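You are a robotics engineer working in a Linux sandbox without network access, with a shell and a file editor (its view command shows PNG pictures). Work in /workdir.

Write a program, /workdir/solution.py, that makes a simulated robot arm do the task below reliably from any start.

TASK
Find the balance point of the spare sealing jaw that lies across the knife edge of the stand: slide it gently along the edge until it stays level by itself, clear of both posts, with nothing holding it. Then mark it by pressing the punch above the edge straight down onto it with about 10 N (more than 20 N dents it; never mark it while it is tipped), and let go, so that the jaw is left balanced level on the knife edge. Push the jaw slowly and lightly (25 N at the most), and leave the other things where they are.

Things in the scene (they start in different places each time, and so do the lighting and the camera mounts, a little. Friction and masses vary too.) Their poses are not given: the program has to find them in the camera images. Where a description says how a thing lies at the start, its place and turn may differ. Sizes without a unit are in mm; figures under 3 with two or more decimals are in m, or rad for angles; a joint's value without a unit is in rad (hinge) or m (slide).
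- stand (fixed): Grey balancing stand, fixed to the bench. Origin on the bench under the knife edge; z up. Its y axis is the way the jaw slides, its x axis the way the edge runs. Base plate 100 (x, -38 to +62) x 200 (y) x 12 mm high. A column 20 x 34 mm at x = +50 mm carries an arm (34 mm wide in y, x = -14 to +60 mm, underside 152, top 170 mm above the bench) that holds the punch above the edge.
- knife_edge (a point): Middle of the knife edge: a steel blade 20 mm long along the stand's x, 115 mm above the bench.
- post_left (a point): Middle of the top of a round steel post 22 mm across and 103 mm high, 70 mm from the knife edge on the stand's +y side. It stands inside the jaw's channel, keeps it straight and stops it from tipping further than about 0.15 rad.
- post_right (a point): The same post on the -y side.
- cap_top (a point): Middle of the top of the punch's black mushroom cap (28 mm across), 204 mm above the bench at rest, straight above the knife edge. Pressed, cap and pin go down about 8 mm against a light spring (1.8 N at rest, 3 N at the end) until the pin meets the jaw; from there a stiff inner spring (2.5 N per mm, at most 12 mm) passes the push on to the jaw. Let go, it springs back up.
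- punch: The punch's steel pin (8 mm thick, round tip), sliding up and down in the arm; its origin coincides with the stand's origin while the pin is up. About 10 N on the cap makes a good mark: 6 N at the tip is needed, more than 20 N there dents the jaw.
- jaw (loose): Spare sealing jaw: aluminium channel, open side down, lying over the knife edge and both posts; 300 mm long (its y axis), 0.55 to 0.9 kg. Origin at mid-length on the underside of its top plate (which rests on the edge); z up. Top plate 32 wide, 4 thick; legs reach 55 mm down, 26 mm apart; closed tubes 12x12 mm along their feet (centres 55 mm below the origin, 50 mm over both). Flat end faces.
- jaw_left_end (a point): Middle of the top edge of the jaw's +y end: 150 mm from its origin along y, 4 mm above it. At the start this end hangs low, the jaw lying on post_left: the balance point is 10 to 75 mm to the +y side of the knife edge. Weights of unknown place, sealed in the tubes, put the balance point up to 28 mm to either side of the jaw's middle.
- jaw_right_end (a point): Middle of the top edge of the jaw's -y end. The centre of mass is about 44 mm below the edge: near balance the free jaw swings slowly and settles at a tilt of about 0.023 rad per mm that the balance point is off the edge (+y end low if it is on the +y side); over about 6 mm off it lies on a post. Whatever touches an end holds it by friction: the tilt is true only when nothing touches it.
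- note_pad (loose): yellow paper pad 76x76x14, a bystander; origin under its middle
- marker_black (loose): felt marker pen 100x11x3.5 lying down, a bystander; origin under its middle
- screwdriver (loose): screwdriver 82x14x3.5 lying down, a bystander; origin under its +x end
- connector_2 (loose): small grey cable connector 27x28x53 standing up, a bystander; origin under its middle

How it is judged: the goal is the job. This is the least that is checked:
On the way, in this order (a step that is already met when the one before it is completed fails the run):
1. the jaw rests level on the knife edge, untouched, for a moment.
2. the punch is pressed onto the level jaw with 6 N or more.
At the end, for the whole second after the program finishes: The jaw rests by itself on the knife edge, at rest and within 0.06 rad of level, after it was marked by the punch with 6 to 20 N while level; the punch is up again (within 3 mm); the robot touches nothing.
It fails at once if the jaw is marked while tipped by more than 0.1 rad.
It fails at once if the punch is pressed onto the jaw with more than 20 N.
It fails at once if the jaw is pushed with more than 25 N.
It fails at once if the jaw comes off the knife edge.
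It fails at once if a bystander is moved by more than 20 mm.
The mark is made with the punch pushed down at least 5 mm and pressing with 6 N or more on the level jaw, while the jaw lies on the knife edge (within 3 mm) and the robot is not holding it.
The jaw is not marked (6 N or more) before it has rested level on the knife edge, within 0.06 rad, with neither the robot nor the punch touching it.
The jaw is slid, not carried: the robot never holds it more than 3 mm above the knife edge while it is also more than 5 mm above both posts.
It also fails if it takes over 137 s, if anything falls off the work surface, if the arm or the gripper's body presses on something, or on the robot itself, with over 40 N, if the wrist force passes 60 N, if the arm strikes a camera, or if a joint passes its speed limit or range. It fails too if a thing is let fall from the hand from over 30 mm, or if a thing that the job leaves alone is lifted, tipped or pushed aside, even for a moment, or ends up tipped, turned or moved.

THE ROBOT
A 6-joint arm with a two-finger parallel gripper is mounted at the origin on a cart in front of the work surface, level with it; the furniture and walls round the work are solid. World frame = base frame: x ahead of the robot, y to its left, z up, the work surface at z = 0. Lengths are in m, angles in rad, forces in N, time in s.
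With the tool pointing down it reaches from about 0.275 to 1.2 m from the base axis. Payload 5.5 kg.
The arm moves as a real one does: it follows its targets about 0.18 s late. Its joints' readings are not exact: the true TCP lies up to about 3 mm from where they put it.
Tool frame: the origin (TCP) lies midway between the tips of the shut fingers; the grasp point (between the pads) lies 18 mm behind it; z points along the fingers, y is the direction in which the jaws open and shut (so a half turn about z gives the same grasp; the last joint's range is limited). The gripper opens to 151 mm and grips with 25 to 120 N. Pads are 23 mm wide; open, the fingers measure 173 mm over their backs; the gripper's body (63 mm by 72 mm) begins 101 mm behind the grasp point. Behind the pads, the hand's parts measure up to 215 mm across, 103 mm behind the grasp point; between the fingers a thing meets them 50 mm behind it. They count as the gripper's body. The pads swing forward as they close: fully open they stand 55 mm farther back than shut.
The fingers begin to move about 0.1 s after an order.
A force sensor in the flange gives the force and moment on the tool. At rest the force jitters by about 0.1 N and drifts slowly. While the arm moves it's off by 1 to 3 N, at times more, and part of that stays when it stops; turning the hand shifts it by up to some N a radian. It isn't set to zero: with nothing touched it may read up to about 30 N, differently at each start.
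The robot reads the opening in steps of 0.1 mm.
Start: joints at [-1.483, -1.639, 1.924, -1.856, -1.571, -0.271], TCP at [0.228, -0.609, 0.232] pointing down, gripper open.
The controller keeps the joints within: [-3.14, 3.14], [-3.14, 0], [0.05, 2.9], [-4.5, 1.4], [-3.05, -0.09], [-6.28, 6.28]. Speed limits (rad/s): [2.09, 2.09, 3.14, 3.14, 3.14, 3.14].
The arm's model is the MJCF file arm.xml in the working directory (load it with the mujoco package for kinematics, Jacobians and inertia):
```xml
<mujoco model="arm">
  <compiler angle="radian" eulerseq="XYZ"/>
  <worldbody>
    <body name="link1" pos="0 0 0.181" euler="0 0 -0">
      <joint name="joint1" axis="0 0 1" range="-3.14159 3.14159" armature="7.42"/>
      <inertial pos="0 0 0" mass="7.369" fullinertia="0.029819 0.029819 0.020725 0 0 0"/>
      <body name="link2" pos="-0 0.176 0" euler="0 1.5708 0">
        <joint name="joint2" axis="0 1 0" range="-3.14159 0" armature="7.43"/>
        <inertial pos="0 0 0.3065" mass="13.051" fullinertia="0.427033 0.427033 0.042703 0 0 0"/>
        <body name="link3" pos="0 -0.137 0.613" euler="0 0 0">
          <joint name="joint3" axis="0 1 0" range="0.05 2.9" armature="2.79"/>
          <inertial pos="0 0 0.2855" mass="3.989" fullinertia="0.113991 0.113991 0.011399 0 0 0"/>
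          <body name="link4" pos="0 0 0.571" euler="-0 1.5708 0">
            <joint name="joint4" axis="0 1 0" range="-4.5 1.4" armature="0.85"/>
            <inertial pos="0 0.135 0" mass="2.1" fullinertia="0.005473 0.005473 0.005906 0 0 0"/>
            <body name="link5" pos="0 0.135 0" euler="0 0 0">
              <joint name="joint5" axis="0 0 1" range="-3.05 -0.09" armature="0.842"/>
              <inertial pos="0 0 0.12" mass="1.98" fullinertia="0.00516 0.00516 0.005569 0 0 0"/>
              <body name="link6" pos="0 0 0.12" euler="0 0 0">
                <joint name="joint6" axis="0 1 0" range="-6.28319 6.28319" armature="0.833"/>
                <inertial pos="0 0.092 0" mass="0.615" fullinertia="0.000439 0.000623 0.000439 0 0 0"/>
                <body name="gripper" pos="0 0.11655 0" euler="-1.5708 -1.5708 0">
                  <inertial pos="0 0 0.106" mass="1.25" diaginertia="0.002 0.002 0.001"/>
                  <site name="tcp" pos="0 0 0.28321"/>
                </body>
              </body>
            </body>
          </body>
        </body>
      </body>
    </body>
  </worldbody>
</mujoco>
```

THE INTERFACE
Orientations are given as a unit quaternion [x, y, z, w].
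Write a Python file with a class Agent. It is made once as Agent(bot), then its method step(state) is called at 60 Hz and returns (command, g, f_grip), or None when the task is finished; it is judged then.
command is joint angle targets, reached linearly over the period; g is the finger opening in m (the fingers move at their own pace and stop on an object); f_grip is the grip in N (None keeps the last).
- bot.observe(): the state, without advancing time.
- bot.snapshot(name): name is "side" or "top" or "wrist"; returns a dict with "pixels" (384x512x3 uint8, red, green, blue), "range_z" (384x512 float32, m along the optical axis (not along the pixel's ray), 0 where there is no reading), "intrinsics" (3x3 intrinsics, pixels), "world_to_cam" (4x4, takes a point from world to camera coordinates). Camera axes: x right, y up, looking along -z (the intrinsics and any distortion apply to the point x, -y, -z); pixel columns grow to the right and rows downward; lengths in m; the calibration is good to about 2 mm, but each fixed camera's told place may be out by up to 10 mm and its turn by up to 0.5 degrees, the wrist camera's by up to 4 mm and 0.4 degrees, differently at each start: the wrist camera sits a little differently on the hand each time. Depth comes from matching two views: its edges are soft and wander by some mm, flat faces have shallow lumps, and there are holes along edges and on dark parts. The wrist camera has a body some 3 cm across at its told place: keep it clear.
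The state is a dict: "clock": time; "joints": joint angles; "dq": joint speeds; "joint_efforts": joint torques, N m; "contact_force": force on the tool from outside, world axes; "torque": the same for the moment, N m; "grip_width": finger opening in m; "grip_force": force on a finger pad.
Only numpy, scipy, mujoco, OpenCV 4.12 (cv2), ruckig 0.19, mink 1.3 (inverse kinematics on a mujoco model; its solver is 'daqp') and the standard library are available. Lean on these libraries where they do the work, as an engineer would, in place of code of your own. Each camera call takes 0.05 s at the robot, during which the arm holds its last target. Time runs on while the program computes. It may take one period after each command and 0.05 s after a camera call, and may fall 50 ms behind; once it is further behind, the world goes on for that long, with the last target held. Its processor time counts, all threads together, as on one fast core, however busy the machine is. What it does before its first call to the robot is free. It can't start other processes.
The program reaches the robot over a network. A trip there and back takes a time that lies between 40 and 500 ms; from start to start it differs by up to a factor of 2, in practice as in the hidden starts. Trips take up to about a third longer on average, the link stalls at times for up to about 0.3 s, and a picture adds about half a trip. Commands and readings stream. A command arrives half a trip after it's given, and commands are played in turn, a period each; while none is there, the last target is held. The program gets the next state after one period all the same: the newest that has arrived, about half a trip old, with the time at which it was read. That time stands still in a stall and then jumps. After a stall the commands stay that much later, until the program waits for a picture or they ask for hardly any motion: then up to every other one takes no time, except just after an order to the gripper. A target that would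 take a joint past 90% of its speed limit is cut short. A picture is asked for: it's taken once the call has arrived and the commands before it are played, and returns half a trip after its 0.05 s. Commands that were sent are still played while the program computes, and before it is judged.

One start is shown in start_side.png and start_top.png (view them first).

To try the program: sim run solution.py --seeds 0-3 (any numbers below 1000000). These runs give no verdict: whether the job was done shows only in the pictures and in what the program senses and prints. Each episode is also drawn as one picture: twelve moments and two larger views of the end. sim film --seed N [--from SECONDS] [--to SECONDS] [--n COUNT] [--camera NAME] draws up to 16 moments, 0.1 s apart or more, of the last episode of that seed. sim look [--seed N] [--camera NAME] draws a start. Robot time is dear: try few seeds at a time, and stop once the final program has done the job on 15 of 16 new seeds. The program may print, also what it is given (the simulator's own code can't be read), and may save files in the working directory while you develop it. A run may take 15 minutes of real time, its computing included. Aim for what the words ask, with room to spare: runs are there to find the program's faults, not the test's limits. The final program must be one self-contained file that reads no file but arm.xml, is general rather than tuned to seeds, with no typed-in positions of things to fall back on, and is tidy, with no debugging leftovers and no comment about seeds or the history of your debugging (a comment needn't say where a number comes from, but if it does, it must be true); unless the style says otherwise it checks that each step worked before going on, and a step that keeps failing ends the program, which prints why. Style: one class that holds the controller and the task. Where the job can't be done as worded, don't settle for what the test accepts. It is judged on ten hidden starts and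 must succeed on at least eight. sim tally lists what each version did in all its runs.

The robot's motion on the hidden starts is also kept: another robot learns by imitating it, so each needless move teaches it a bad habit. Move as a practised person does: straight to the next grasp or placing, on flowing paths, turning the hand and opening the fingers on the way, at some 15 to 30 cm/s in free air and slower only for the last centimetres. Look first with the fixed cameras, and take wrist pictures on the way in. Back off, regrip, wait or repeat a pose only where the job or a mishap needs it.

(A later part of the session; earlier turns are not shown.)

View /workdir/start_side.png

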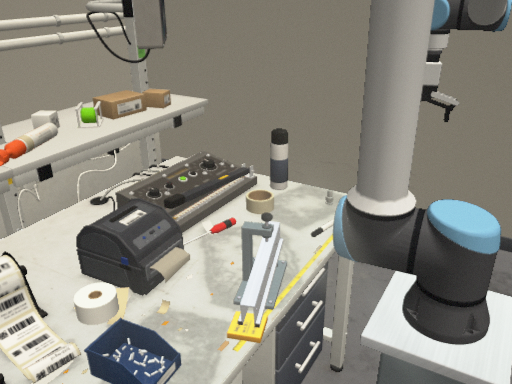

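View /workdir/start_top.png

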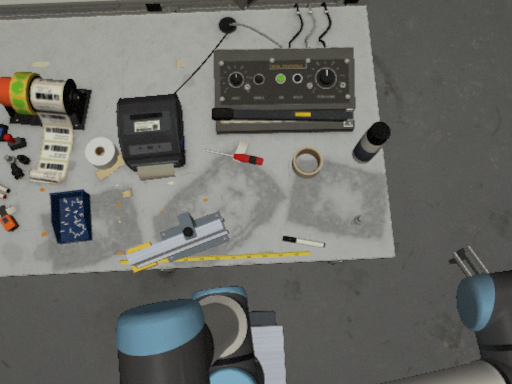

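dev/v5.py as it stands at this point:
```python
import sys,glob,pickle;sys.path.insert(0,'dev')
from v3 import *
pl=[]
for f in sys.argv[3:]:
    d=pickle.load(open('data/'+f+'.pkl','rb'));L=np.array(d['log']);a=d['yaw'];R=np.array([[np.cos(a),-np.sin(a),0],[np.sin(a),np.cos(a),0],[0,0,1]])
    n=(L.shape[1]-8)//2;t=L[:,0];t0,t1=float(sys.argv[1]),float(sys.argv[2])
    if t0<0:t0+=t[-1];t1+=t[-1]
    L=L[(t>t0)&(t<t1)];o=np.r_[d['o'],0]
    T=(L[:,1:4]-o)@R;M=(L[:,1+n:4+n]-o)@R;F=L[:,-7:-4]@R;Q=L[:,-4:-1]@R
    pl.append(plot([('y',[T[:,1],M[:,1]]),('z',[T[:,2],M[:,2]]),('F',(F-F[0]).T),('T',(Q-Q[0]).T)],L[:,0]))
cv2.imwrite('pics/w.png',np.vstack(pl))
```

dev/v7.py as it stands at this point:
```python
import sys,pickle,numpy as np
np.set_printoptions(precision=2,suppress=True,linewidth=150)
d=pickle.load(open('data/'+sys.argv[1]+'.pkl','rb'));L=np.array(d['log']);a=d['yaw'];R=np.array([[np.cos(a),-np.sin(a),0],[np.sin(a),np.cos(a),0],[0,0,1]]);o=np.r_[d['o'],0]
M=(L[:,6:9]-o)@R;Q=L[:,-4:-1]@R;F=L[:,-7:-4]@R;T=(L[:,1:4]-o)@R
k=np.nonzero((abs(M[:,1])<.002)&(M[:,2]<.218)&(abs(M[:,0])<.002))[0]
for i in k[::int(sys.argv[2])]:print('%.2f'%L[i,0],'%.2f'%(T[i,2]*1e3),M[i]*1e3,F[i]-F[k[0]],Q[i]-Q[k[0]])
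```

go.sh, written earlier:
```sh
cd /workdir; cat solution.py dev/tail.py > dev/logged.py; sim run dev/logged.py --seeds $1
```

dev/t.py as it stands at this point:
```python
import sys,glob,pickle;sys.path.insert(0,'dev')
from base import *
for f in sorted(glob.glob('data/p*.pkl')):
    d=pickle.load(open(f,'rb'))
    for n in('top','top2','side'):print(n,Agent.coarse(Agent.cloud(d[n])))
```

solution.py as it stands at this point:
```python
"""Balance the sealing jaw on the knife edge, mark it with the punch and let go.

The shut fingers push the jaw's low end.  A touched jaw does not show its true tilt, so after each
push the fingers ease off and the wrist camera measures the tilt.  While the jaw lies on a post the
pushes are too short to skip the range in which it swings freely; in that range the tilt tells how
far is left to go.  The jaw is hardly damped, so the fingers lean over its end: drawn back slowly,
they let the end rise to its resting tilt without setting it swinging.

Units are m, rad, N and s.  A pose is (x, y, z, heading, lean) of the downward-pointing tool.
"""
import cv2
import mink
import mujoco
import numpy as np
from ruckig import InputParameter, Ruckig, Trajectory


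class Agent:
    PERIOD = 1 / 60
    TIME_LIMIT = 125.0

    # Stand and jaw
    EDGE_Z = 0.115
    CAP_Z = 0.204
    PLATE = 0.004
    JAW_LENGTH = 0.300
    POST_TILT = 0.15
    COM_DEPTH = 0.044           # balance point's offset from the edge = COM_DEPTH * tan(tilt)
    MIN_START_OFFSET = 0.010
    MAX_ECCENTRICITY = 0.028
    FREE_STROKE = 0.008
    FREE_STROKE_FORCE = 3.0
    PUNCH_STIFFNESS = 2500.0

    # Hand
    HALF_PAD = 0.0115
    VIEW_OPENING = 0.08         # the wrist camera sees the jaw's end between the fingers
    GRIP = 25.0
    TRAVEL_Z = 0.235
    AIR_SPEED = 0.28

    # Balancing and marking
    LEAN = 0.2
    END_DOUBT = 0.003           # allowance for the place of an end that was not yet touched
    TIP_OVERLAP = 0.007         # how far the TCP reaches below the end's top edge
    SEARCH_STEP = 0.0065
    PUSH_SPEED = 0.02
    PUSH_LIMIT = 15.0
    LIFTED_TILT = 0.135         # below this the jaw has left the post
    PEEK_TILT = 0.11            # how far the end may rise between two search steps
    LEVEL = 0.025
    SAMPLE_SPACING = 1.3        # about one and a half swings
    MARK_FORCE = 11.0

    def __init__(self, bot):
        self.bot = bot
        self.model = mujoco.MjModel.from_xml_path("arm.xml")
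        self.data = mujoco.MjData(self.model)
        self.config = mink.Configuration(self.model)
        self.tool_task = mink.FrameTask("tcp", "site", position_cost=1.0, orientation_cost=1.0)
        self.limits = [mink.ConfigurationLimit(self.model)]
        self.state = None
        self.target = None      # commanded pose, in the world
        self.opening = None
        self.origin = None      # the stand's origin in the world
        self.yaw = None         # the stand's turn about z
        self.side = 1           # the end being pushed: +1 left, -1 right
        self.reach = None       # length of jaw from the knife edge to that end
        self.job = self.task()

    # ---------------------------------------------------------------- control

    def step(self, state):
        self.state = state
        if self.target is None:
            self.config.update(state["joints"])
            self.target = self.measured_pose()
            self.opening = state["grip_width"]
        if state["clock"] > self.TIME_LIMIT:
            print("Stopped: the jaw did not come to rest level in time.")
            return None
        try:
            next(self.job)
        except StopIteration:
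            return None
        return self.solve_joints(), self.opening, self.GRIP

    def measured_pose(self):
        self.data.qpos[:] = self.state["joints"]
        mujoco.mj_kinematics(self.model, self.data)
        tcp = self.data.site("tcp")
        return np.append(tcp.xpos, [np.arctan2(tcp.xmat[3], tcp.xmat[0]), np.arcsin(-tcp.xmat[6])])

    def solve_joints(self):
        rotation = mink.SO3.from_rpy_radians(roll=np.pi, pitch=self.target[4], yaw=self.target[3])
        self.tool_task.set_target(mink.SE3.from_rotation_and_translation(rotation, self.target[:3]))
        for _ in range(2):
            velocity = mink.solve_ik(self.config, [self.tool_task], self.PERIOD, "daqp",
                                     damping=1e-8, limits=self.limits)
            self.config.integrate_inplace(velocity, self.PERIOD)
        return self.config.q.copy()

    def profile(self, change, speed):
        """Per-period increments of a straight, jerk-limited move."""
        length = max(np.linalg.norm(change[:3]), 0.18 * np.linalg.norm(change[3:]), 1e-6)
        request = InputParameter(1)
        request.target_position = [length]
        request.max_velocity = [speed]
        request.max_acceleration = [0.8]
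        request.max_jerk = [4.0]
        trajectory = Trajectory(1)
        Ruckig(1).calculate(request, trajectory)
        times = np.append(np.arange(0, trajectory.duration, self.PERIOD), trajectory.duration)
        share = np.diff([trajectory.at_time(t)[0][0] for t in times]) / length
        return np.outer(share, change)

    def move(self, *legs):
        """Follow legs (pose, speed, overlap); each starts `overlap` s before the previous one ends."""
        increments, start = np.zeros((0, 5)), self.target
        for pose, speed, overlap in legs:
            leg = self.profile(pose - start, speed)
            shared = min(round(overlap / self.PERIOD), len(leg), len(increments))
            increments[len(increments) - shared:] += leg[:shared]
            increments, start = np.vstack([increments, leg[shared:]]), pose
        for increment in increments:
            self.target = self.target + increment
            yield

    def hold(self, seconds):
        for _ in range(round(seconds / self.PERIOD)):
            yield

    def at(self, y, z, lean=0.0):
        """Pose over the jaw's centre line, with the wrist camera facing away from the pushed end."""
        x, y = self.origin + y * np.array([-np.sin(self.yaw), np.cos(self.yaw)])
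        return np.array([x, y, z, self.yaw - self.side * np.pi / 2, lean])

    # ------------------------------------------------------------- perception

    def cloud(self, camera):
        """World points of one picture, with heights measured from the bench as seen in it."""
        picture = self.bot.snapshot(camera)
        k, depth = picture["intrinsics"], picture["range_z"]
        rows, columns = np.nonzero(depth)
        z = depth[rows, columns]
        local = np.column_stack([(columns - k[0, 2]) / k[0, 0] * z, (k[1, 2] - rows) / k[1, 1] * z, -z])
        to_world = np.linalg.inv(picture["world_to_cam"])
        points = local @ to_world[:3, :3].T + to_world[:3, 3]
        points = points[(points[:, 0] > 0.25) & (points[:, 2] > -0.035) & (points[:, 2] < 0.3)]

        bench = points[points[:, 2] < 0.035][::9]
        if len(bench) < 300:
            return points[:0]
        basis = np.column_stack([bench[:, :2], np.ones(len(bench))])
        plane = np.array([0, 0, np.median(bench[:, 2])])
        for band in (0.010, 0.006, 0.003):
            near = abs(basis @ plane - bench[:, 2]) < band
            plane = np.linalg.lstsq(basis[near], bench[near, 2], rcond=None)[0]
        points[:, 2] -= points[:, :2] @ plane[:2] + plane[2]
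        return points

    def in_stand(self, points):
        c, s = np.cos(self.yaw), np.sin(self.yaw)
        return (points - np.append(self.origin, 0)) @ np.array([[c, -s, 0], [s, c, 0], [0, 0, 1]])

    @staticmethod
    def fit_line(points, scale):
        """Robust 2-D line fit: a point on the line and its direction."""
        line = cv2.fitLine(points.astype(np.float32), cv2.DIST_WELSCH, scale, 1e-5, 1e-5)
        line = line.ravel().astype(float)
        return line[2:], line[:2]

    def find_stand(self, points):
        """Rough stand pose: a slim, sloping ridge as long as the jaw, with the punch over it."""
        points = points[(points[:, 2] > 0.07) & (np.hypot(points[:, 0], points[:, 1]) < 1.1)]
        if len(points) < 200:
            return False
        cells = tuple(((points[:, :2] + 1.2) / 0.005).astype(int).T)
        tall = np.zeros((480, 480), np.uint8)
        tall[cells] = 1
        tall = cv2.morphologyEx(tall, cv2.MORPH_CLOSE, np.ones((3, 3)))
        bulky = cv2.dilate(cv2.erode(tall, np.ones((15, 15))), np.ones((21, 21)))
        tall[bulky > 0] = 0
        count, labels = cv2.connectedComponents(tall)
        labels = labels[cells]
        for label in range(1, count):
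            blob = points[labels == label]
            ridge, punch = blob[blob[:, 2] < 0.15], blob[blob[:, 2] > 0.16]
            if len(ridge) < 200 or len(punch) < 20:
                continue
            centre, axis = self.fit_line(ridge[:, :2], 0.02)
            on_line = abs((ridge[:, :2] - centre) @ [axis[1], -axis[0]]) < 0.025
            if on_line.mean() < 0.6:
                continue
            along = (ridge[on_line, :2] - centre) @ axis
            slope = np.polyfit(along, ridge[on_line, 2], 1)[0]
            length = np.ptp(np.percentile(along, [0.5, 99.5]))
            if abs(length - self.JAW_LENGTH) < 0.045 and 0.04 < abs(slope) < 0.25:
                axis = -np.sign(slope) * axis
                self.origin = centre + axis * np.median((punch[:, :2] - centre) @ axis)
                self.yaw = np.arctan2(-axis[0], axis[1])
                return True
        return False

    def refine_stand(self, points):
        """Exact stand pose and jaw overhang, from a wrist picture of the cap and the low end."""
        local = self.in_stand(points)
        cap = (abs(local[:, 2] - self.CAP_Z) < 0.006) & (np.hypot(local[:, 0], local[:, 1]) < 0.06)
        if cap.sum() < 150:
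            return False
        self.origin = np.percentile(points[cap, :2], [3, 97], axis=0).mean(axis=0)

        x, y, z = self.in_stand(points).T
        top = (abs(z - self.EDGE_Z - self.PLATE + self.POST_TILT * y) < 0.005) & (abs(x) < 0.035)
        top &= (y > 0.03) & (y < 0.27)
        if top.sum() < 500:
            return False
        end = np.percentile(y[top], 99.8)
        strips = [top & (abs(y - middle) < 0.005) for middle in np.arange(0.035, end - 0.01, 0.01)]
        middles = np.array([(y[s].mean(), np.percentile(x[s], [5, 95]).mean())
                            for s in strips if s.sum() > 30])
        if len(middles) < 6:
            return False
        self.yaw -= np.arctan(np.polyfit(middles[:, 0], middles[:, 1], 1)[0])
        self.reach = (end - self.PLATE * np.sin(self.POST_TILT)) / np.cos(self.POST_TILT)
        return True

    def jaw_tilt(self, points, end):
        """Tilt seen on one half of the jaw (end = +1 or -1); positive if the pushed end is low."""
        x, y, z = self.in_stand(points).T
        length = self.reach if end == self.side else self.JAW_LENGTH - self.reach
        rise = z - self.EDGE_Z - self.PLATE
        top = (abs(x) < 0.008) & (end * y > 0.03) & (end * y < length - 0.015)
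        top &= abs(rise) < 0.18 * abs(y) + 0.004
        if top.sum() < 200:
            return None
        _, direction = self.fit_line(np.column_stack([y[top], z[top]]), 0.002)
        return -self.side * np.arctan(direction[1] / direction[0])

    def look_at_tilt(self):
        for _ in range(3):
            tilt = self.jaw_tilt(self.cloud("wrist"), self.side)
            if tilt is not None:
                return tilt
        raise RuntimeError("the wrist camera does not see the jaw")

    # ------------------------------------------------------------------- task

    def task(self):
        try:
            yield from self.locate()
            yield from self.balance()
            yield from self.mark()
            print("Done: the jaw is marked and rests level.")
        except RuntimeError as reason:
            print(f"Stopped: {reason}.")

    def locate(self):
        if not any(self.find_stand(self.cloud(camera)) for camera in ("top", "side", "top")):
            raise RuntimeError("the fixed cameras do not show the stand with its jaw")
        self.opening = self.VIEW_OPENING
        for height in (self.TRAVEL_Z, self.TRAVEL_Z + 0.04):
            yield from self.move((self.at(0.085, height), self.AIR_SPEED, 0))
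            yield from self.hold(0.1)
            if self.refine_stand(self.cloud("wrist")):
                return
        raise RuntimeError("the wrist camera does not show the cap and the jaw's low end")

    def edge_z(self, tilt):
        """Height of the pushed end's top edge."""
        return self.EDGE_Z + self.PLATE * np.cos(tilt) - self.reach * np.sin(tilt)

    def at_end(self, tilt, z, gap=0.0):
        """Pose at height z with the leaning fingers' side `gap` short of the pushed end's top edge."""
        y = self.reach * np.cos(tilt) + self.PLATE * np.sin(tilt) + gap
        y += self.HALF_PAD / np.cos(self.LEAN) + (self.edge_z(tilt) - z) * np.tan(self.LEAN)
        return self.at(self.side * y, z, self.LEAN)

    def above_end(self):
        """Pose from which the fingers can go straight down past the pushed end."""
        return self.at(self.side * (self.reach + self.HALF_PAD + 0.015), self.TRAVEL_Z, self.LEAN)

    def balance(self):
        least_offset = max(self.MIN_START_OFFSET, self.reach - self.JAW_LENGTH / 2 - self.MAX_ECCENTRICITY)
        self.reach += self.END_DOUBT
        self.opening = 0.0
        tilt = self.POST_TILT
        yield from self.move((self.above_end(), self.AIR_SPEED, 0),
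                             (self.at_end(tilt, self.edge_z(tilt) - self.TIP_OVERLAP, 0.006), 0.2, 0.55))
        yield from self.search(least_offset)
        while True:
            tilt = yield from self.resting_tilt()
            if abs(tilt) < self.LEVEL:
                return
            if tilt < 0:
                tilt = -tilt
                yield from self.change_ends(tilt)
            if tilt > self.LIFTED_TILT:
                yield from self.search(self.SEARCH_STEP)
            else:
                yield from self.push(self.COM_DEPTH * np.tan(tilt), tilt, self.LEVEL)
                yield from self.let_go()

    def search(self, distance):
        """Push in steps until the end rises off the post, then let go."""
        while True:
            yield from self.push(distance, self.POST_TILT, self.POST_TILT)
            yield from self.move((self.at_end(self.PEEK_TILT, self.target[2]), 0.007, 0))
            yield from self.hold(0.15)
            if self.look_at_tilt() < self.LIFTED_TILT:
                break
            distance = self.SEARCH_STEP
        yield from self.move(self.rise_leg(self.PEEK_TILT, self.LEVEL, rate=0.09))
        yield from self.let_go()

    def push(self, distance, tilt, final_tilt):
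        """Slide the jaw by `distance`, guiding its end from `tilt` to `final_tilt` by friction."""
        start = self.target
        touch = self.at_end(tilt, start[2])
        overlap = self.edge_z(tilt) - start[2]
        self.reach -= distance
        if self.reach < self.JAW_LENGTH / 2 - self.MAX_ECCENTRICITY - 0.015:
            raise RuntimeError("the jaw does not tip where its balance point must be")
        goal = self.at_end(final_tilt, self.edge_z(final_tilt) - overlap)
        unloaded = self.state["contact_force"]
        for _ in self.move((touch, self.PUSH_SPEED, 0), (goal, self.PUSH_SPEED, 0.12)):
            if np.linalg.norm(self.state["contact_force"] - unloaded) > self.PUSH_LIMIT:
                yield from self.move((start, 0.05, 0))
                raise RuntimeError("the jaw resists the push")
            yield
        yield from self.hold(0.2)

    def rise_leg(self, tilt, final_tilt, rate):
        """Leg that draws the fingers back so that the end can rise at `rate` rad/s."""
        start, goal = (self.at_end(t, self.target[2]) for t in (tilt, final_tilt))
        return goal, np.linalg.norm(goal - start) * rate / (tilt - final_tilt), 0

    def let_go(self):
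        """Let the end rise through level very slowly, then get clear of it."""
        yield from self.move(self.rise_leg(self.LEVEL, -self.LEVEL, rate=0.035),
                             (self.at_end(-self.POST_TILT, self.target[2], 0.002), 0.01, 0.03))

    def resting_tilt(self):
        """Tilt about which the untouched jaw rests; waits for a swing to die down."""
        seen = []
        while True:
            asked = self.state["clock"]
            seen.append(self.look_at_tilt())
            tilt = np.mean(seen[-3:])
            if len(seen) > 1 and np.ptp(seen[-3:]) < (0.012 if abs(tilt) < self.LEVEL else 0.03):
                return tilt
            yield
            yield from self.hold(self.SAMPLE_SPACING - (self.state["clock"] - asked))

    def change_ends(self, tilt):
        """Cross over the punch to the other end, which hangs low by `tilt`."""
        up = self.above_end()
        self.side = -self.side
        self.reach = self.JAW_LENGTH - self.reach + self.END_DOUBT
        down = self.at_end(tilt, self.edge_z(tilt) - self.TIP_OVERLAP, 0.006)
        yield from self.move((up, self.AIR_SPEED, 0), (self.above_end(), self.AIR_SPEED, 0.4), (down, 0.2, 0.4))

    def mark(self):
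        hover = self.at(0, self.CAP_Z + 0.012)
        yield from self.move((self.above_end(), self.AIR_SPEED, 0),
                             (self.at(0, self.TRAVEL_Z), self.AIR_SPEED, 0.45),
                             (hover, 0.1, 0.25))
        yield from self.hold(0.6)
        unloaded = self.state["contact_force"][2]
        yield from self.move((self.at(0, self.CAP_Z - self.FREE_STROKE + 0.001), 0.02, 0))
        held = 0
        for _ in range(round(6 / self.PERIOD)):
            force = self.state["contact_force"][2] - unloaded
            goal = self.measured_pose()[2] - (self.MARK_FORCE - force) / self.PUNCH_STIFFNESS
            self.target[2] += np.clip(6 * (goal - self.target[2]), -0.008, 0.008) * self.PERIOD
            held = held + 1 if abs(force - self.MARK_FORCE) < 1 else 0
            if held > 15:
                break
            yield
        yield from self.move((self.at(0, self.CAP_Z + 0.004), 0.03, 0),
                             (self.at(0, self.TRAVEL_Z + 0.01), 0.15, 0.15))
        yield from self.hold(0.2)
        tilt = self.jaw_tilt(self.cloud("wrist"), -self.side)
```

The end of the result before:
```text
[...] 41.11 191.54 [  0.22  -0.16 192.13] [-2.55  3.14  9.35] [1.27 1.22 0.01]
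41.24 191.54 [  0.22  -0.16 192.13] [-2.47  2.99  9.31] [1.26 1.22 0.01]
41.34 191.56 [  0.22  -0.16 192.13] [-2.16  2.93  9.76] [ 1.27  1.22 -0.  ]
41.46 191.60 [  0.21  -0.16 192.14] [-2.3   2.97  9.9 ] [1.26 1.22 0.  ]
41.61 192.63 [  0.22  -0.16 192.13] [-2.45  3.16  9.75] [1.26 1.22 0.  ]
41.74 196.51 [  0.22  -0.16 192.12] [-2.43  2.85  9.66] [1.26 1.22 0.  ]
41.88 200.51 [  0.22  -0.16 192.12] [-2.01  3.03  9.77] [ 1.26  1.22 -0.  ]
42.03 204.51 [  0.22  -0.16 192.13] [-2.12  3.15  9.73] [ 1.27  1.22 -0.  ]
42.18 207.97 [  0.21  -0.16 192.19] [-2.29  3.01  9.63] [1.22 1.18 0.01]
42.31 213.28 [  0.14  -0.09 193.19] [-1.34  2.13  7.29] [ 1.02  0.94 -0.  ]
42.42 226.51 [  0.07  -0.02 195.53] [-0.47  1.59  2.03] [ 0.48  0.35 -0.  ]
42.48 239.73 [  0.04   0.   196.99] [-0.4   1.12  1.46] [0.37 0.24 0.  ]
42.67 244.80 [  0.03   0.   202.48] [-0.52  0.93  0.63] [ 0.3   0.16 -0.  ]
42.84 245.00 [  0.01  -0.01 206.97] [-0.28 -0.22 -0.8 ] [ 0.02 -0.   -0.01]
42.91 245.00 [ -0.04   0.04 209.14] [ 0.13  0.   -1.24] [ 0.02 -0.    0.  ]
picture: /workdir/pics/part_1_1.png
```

```bash
cd /workdir; python - <<'E'
s=open('solution.py').read()
def rep(a,b):
    global s
    assert s.count(a)==1,a
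    s=s.replace(a,b)
rep("END_DOUBT = 0.003 ","END_DOUBT = 0.004 ")
rep("LIFTED_TILT = 0.135 ","LIFTED_TILT = 0.14  ")
rep("PEEK_TILT = 0.11","PEEK_TILT = 0.09")
rep("    FREE_STROKE_FORCE = 3.0\n","")
rep("    GRIP = 25.0\n","    GRIP = 25.0\n    ARM_STIFFNESS = 17000.0     # of the arm's position control, vertically\n")
rep("0.006), 0.2, 0.55))","0.006), 0.2, 0.7))")
rep('''0.007, 0))
            yield from self.hold(0.15)''','''0.008, 0))
            yield from self.hold(0.35)''')
rep('''        touch = self.at_end(tilt, start[2])
        overlap = self.edge_z(tilt) - start[2]
''','''        overlap = max(self.edge_z(tilt) - start[2], self.TIP_OVERLAP)
        touch = self.at_end(tilt, self.edge_z(tilt) - overlap)
''')
rep(s[s.index("    def mark(self)"):],'''    def mark(self):
        free_forces = []
        for _ in self.move((self.above_end(), self.AIR_SPEED, 0),
                           (self.at(0, self.TRAVEL_Z), self.AIR_SPEED, 0.45),
                           (self.at(0, self.CAP_Z + 0.010), 0.1, 0.35),
                           (self.at(0, self.CAP_Z - self.FREE_STROKE - 0.002), 0.015, 0.15)):
            self.weigh(free_forces)
            yield
        marked = yield from self.press(free_forces)
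        yield from self.move((self.at(0, self.CAP_Z), 0.02, 0), (self.at(0, self.TRAVEL_Z + 0.01), 0.15, 0.15))
        if not marked:
            raise RuntimeError("the punch did not reach the marking force")

    def weigh(self, free_forces):
        """Upward force on the fingers, less the last readings from above the cap (kept in the list)."""
        force = self.state["contact_force"][2]
        if self.measured_pose()[2] > self.CAP_Z + 0.004 or not free_forces:
            free_forces.append(force)
        return force - np.mean(free_forces[-20:])

    def press(self, free_forces):
        """Bring the force on the cap to MARK_FORCE.

        Each reading pairs a height with a force, so the height that it points to holds however late
        the reading arrives.
        """
        lowest = self.CAP_Z - self.FREE_STROKE - 0.009
        held = 0
        for _ in range(round(6 / self.PERIOD)):
            lacking = self.MARK_FORCE - self.weigh(free_forces)
            goal = self.measured_pose()[2] - lacking / self.PUNCH_STIFFNESS - self.MARK_FORCE / self.ARM_STIFFNESS
            if lacking > -1.5:
                goal = min(goal, self.target[2])
            speed = np.clip(6 * (max(goal, lowest) - self.target[2]), -0.008, 0.008)
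            self.target = self.target + [0, 0, speed * self.PERIOD, 0, 0]
            held = held + 1 if -2 < lacking < 0.8 else 0
            if held > 6:
                return True
            yield
        return False

    def confirm(self):
        yield from self.hold(0.2)
        points = self.cloud("wrist")
        tilt = self.jaw_tilt(points, -self.side)
        if tilt is None or abs(tilt) > 2 * self.LEVEL:
            raise RuntimeError("the jaw is not seen level after the marking")
        x, y, z = self.in_stand(points).T
        if np.sum((np.hypot(x, y) < 0.015) & (abs(z - self.CAP_Z) < 0.003)) < 30:
            raise RuntimeError("the punch is not seen back up")
''')
rep("            yield from self.mark()\n","            yield from self.mark()\n            yield from self.confirm()\n")
open('solution.py','w').write(s)
E
python -c "
import pickle,numpy as np
L=np.array(pickle.load(open('data/r_0.525_-0.033.pkl','rb'))['log'])
for r in L[(L[:,0]>4)&(L[:,0]<7.5)][::10]:print(np.round(r[[0,8,-1]],3))"
sed -i 's/^EXTRA=1/EXTRA=0/' dev/tail.py; sh dev/go.sh 0,2-4 || sh dev/go.sh 2-4
```

```text
[4.458 0.235 0.08 ]
[4.625 0.235 0.08 ]
[4.833 0.235 0.08 ]
[5.008 0.235 0.08 ]
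[5.175 0.235 0.071]
[5.258 0.235 0.058]
[5.383 0.235 0.038]
[5.667 0.234 0.   ]
[5.842 0.227 0.   ]
[5.983 0.209 0.   ]
[ 6.142  0.18  -0.   ]
[6.333 0.142 0.   ]
[6.508 0.11  0.   ]
[ 6.675  0.09  -0.   ]
[6.825 0.084 0.   ]
[ 7.     0.083 -0.   ]
[ 7.117  0.083 -0.   ]
[ 7.325  0.083 -0.   ]
[ 7.492  0.083 -0.   ]
seed 0: ran (45.13 s)
  peaks (forces smoothed over 0.04 s; joint_speed as a share of its limit): {'wrist_N': 11.54, 'joint_speed': 0.3}
  printed:
    push 26.5 from 208.5 side 1
      t=10.31 tilt 0.1487
    push 6.5 from 182.0 side 1
      t=12.91 tilt 0.1489
    push 6.5 from 175.5 side 1
      t=15.53 tilt 0.15
    push 6.5 from 169.0 side 1
      t=18.02 tilt 0.1474
    push 6.5 from 162.5 side 1
      t=20.59 tilt 0.1467
    push 6.5 from 156.0 side 1
      t=23.02 tilt 0.1479
    push 6.5 from 149.5 side 1
      t=25.49 tilt 0.1078
      t=29.31 tilt 0.0965
      t=30.15 tilt 0.0964
      rest 0.0964
    push 4.3 from 143.0 side 1
      t=34.39 tilt -0.0003
      t=35.68 tilt 0.0045
      rest 0.0021
      t=43.52 tilt 0.0047
    Done: the jaw is marked and rests level.
    r_0.550_0.011 yaw -0.147
seed 2: ran (28.76 s)
  peaks (forces smoothed over 0.04 s; joint_speed as a share of its limit): {'wrist_N': 11.63, 'joint_speed': 0.31}
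  printed:
    push 15.5 from 197.5 side 1
      t=8.95 tilt 0.1494
    push 6.5 from 182.0 side 1
      t=11.64 tilt 0.1433
    push 6.5 from 175.5 side 1
      t=14.26 tilt 0.0947
      t=17.95 tilt -0.0129
      t=19.22 tilt -0.0139
      rest -0.0134
      t=27.20 tilt -0.0122
    Done: the jaw is marked and rests level.
    r_0.450_-0.121 yaw -0.099
seed 3: ran (31.02 s)
  peaks (forces smoothed over 0.04 s; joint_speed as a share of its limit): {'wrist_N': 12.13, 'joint_speed': 0.33}
  printed:
    push 10.1 from 192.1 side 1
      t=8.07 tilt 0.1497
    push 6.5 from 182.0 side 1
      t=10.41 tilt 0.1508
    push 6.5 from 175.5 side 1
      t=12.73 tilt 0.1068
      t=16.07 tilt 0.068
      t=17.38 tilt 0.0691
      rest 0.0686
    push 3.0 from 169.0 side 1
      t=21.07 tilt -0.0
      t=22.44 tilt -0.0007
      rest -0.0004
      t=29.52 tilt 0.0024
    Done: the jaw is marked and rests level.
    r_0.451_-0.090 yaw 0.172
seed 4: ran (34.7 s)
  peaks (forces smoothed over 0.04 s; joint_speed as a share of its limit): {'wrist_N': 12.94, 'joint_speed': 0.28}
  printed:
    push 10.0 from 189.7 side 1
      t=9.02 tilt 0.1499
    push 6.5 from 179.7 side 1
      t=11.62 tilt 0.1473
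    push 6.5 from 173.2 side 1
      t=14.18 tilt 0.1062
      t=17.86 tilt 0.0512
      t=19.12 tilt 0.0504
      rest 0.0508
    push 2.2 from 166.7 side 1
      t=22.88 tilt -0.0014
      t=24.23 tilt 0.001
      rest -0.0002
      t=33.08 tilt -0.0041
    Done: the jaw is marked and rests level.
    r_0.545_-0.131 yaw -0.107
seed 0 drawn, picture: /workdir/pics/film_16_0.png
seed 2 drawn, picture: /workdir/pics/film_16_2.png
seed 3 drawn, picture: /workdir/pics/film_16_3.png
seed 4 drawn, picture: /workdir/pics/film_16_4.png
4 run
```

```bash
cd /workdir; python dev/v5.py -9 0 r_0.545_-0.131 r_0.550_0.011; python dev/v7.py r_0.545_-0.131 10; sim film --seed 4 --from 4 --to 34 --n 16 --camera wrist
```

View /workdir/pics/w.png

View /workdir/pics/film_16_4.png

```text
27.03 202.67 [ -0.03   0.74 217.99] [0. 0. 0.] [0. 0. 0.]
27.18 200.17 [ -0.04   0.17 213.66] [0.44 0.29 0.5 ] [ 0.02 -0.02 -0.  ]
27.32 197.67 [ -0.01   0.04 211.1 ] [ 0.56 -0.    1.  ] [ 0.03 -0.02 -0.  ]
27.54 195.17 [  0.     0.01 207.74] [ 0.29 -0.24  0.54] [ 0.01 -0.02 -0.  ]
27.66 194.00 [  0.     0.   205.99] [-0.08 -0.43  0.79] [ 0.01 -0.01  0.  ]
27.75 194.00 [  0.    -0.   204.61] [ 0.29 -0.59  0.21] [ 0.01 -0.02 -0.  ]
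27.91 194.00 [  0.04  -0.02 202.3 ] [-0.46  0.21  1.78] [0.11 0.2  0.01]
28.20 193.86 [  0.06  -0.02 197.98] [-0.87 -0.36  1.5 ] [0.15 0.29 0.  ]
28.32 192.76 [  0.06  -0.02 196.25] [-0.36 -0.64  2.09] [ 0.17  0.33 -0.  ]
28.50 191.74 [  0.09  -0.03 194.61] [-0.75 -0.36  4.15] [ 0.28  0.56 -0.  ]
28.67 191.31 [  0.12  -0.04 194.34] [-1.7  -0.18  5.14] [0.35 0.71 0.  ]
28.86 191.14 [  0.13  -0.05 194.19] [-1.73  0.05  5.34] [0.39 0.79 0.  ]
29.03 191.04 [  0.17  -0.05 193.44] [-2.19  1.05  6.93] [0.52 1.01 0.  ]
29.13 190.93 [  0.19  -0.07 192.95] [-2.87  1.51  7.86] [0.61 1.19 0.01]
29.34 190.72 [  0.24  -0.08 192.13] [-3.55  1.49  9.04] [0.74 1.46 0.  ]
29.53 190.58 [  0.27  -0.09 191.83] [-3.85  1.71  9.99] [0.8  1.59 0.  ]
29.69 190.48 [  0.27  -0.09 191.72] [-4.    1.58  9.97] [0.82 1.63 0.  ]
29.84 190.42 [  0.28  -0.09 191.62] [-4.21  1.49 10.16] [0.85 1.67 0.  ]
30.00 190.39 [  0.29  -0.09 191.49] [-4.12  1.77 10.3 ] [0.88 1.72 0.01]
30.14 190.35 [  0.3   -0.1  191.34] [-4.59  2.02 10.71] [ 0.9   1.76 -0.  ]
30.32 190.32 [  0.3   -0.1  191.24] [-4.47  2.07 10.66] [0.94 1.8  0.  ]
30.49 190.27 [  0.31  -0.1  191.16] [-4.34  2.39 11.01] [ 0.95  1.83 -0.  ]
30.69 190.64 [  0.31  -0.1  191.12] [-4.4   2.25 10.86] [0.97 1.84 0.  ]
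30.85 193.84 [  0.32  -0.1  191.08] [-4.64  2.51 11.  ] [0.98 1.86 0.  ]
31.02 197.18 [  0.32  -0.1  191.06] [-4.56  2.38 10.86] [ 0.99  1.86 -0.  ]
31.21 200.51 [  0.32  -0.1  191.01] [-4.66  2.54 11.  ] [0.99 1.87 0.  ]
31.37 203.87 [  0.31  -0.09 191.13] [-4.62  2.26 10.79] [ 0.95  1.78 -0.  ]
31.51 212.17 [  0.22  -0.05 192.46] [-4.08  1.44  8.44] [0.79 1.44 0.01]
31.68 230.95 [  0.1  -0.  195. ] [-1.81  0.45  3.15] [ 0.41  0.59 -0.  ]
31.88 243.76 [  0.05   0.02 198.71] [-0.46 -0.2   1.5 ] [ 0.28  0.29 -0.  ]
32.04 245.00 [  0.03   0.02 201.19] [-0.47 -0.03  1.5 ] [0.23 0.21 0.  ]
32.20 245.00 [ -0.02   0.03 204.25] [-0.12 -0.27 -0.84] [ 0.   -0.02 -0.  ]
picture: /workdir/pics/part_2_4.png
```

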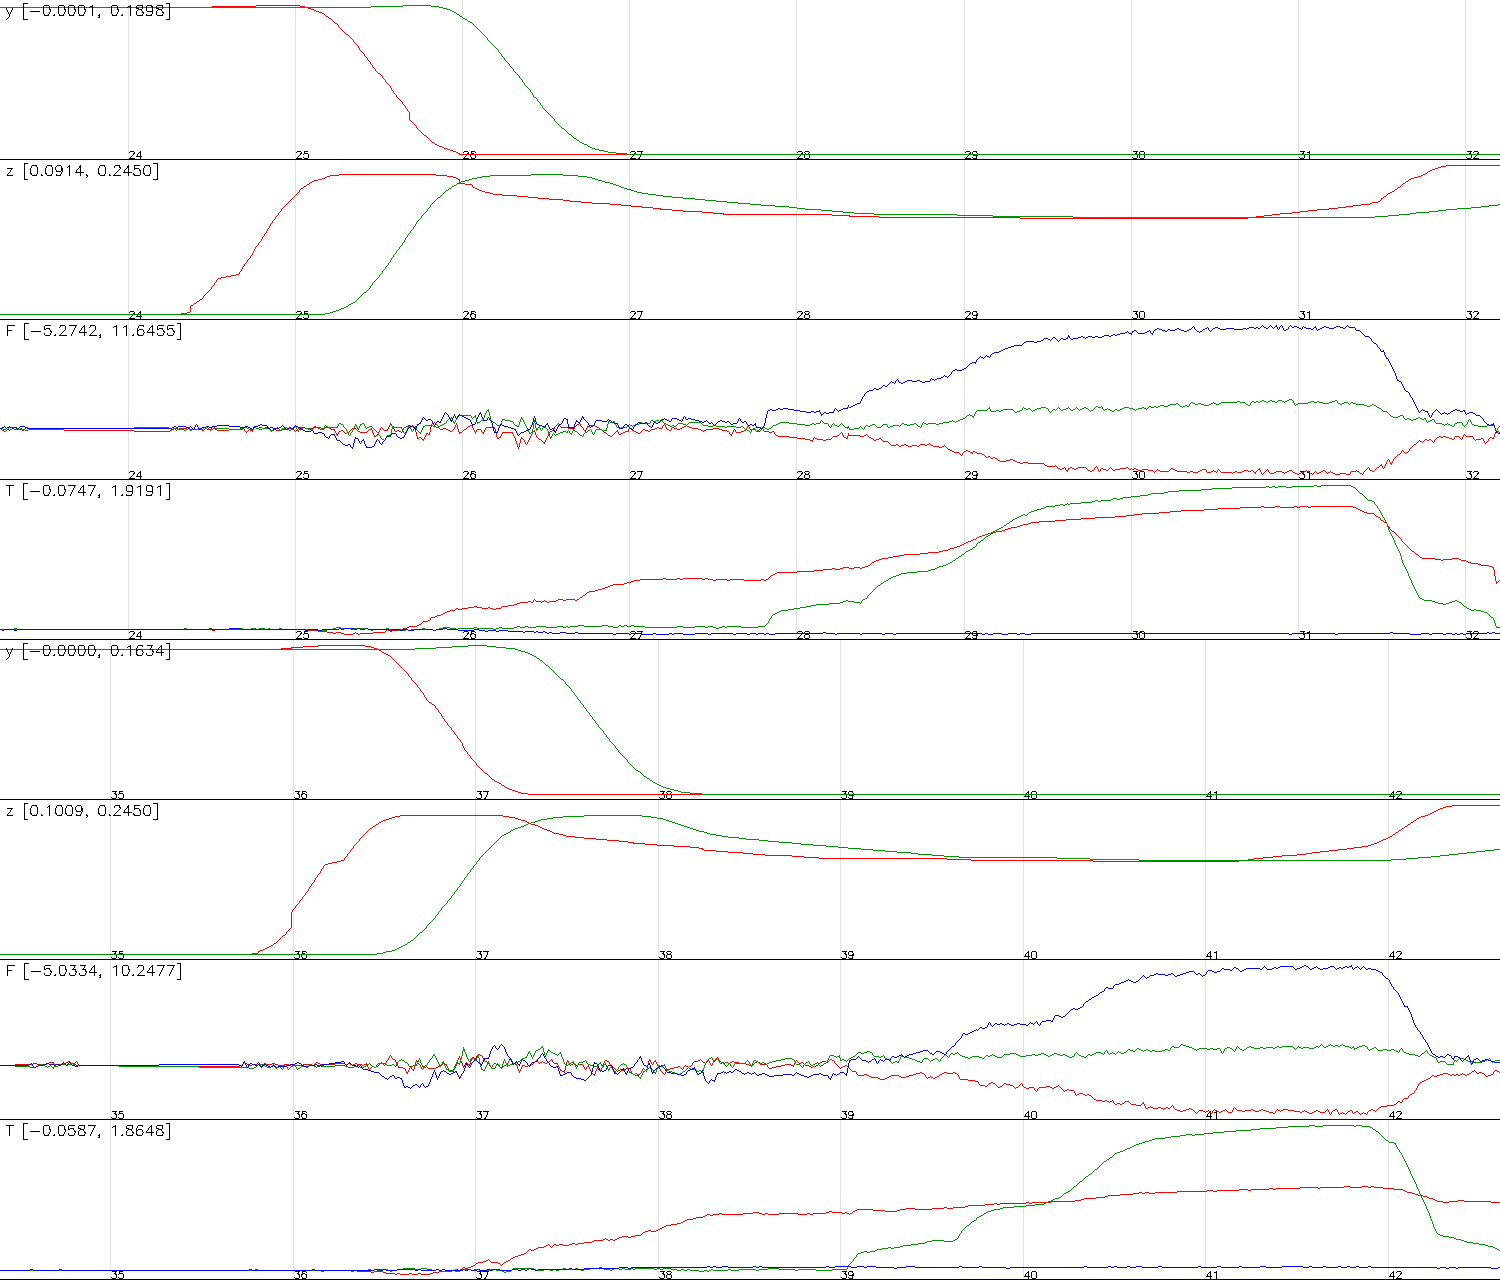

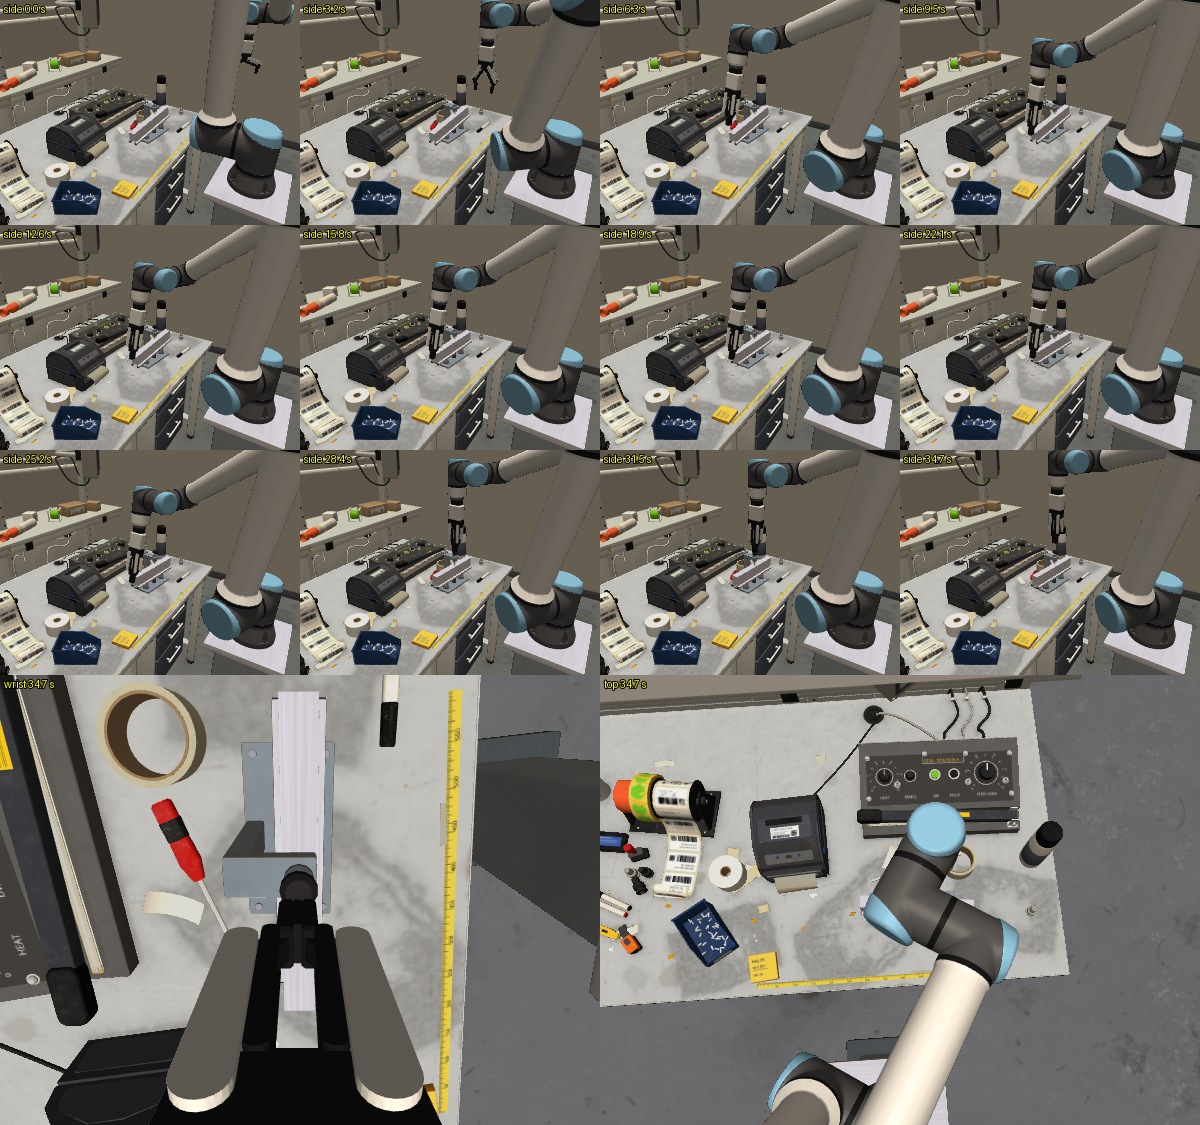

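```bash
cd /workdir; python - <<'E'
s=open('solution.py').read()
def rep(a,b):
    global s
    assert s.count(a)==1,a
    s=s.replace(a,b)
rep(s[s.index("        self.origin = np.percentile(points[cap"):s.index("        strips = [")],'''        outline = np.percentile(local[cap, :2], [3, 97], axis=0)
        self.origin = np.percentile(points[cap, :2], [3, 97], axis=0).mean(axis=0)
        if np.any(abs(np.ptp(outline, axis=0) - 0.024) > 0.007):
            return False

        x, y, z = self.in_stand(points).T
        top = (abs(z - self.EDGE_Z - self.PLATE + self.POST_TILT * y) < 0.005) & (abs(x) < 0.03) & (y > 0.04)
        if top.sum() < 500:
            return False
        along = np.sort(y[top])
        unbroken = along[:np.argmax(np.diff(along, append=np.inf) > 0.004) + 1]
        end = np.percentile(unbroken, 99.8)
''')
rep("np.arange(0.035, end - 0.01, 0.01)","np.arange(0.045, end - 0.01, 0.01)")
rep('''        if len(middles) < 6:''','''        if len(middles) < 6 or not 0.12 < end < 0.265:''')
open('solution.py','w').write(s)
E
cat > dev/off.py <<'E'
import sys,glob,pickle,time;sys.path.insert(0,'.')
from solution import *
np.set_printoptions(precision=4,suppress=True)
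class B:
    def snapshot(s,n):return s.p
b=B();a=Agent(b)
for f in sorted(glob.glob('data/p*.pkl')):
    d=pickle.load(open(f,'rb'))
    for n in('top','side'):
        b.p=d[n];t=time.time();print(f,n,a.find_stand(a.cloud(n)),a.origin,round(a.yaw,3),round(time.time()-t,3))
for f in sorted(glob.glob('data/r_*.pkl')):
    d=pickle.load(open(f,'rb'));b.p=d['pics'][0][1];a.find_stand(a.cloud(''));o,y=a.origin,a.yaw
    b.p=d['pics'][1][1];P=a.cloud('');ok=a.refine_stand(P);l=a.in_stand(P);c=(abs(l[:,2]-.204)<.006)&(np.hypot(l[:,0],l[:,1])<.06)
    r=a.reach;b.p=d['pics'][-1][1];e=a.in_stand(a.cloud(''))
    print(f,ok,a.origin-o,round(a.yaw-y,3),round(a.yaw-d['yaw'],4),round(r,4),c.sum(),np.ptp(np.percentile(l[c,:2],[3,97],axis=0),axis=0),'capend',np.sum((np.hypot(e[:,0],e[:,1])<.015)&(abs(e[:,2]-.204)<.003)))
E
python dev/off.py
cat solution.py dev/tail.py > dev/over.py; cat >> dev/over.py <<'E'
_L=Agent
class Agent(_L):
    first=True
    def push(s,d,a,b):
        if s.first: s.first=False; d=s.reach-(.1625 if s.origin[1]<-.1 else .150)
        yield from super().push(d,a,b)
E
sim run dev/over.py --seeds 2-3
```

```text
data/p0_977.pkl top True [ 0.4439 -0.0981] 0.144 0.026
data/p0_977.pkl side True [ 0.4406 -0.0785] 0.129 0.043
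data/p1_975.pkl top True [ 0.5089 -0.0215] 0.347 0.016
data/p1_975.pkl side True [ 0.5127 -0.0331] 0.345 0.013
data/p2_978.pkl top True [ 0.4526 -0.1156] -0.124 0.021
data/p2_978.pkl side True [ 0.4533 -0.0995] -0.097 0.013
data/p3_973.pkl top True [0.5451 0.0081] -0.168 0.015
data/p3_973.pkl side True [0.5382 0.02  ] -0.142 0.014
data/p4_1006.pkl top True [ 0.5271 -0.1253] -0.139 0.015
data/p4_1006.pkl side True [ 0.5354 -0.1145] -0.101 0.013
data/p5_1009.pkl top True [ 0.4728 -0.0358] -0.017 0.015
data/p5_1009.pkl side True [ 0.4732 -0.0289] -0.005 0.013
data/r_0.450_-0.121.pkl True [-0.0021 -0.005 ] 0.025 0.0002 0.1938 998 [0.021  0.0214] capend 515
data/r_0.451_-0.090.pkl True [0.0068 0.0084] 0.029 0.0006 0.1881 960 [0.021  0.0211] capend 383
data/r_0.525_-0.033.pkl True [ 0.0161 -0.0114] 0.025 0.001 0.1918 1057 [0.0212 0.0207] capend 463
data/r_0.545_-0.131.pkl True [ 0.018  -0.0061] 0.032 0.0002 0.1859 949 [0.0205 0.0207] capend 363
data/r_0.550_0.011.pkl True [0.0045 0.0034] 0.022 0.0003 0.2045 931 [0.021  0.0201] capend 481
seed 2: ran (61.73 s)
  peaks (forces smoothed over 0.04 s; joint_speed as a share of its limit): {'wrist_N': 12.15, 'joint_speed': 0.6}
  printed:
    push 35.3 from 197.8 side 1
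      t=9.98 tilt 0.1046
      t=13.61 tilt -0.0831
      t=14.75 tilt -0.1348
      t=16.01 tilt -0.1363
      t=17.32 tilt -0.1346
      rest -0.1352
    push 6.0 from 141.5 side -1
      t=25.64 tilt 0.1372
      t=26.91 tilt 0.1404
      rest 0.1388
    push 6.1 from 135.5 side -1
      t=31.84 tilt -0.0522
      t=32.71 tilt -0.0736
      rest -0.0629
    push 2.8 from 174.6 side 1
      t=40.52 tilt 0.0346
      t=41.81 tilt 0.034
      rest 0.0343
    push 1.5 from 171.9 side 1
      t=45.48 tilt 0.0307
      t=46.82 tilt 0.0293
      rest 0.0300
    push 1.3 from 170.4 side 1
      t=50.27 tilt -0.0053
      t=51.77 tilt -0.0041
      rest -0.0047
      t=60.17 tilt -0.0058
    Done: the jaw is marked and rests level.
    r_0.450_-0.121 yaw -0.099
seed 3: ran (44.12 s)
  peaks (forces smoothed over 0.04 s; joint_speed as a share of its limit): {'wrist_N': 11.6, 'joint_speed': 0.6}
  printed:
    push 42.1 from 192.1 side 1
      t=9.70 tilt 0.1098
      t=12.99 tilt -0.0478
      t=14.37 tilt -0.1458
      t=15.61 tilt -0.1462
      t=16.79 tilt -0.1461
      rest -0.1460
    push 6.5 from 154.0 side -1
      t=23.24 tilt 0.1492
    push 6.5 from 147.5 side -1
      t=25.38 tilt 0.1316
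      t=28.62 tilt 0.1363
      t=29.98 tilt 0.1344
      rest 0.1354
    push 6.0 from 141.0 side -1
      t=34.08 tilt 0.0006
      t=35.42 tilt 0.0043
      rest 0.0025
      t=42.65 tilt 0.0071
    Done: the jaw is marked and rests level.
    r_0.451_-0.090 yaw 0.173
seed 2 drawn, picture: /workdir/pics/film_18_2.png
seed 3 drawn, picture: /workdir/pics/film_18_3.png
2 run
```

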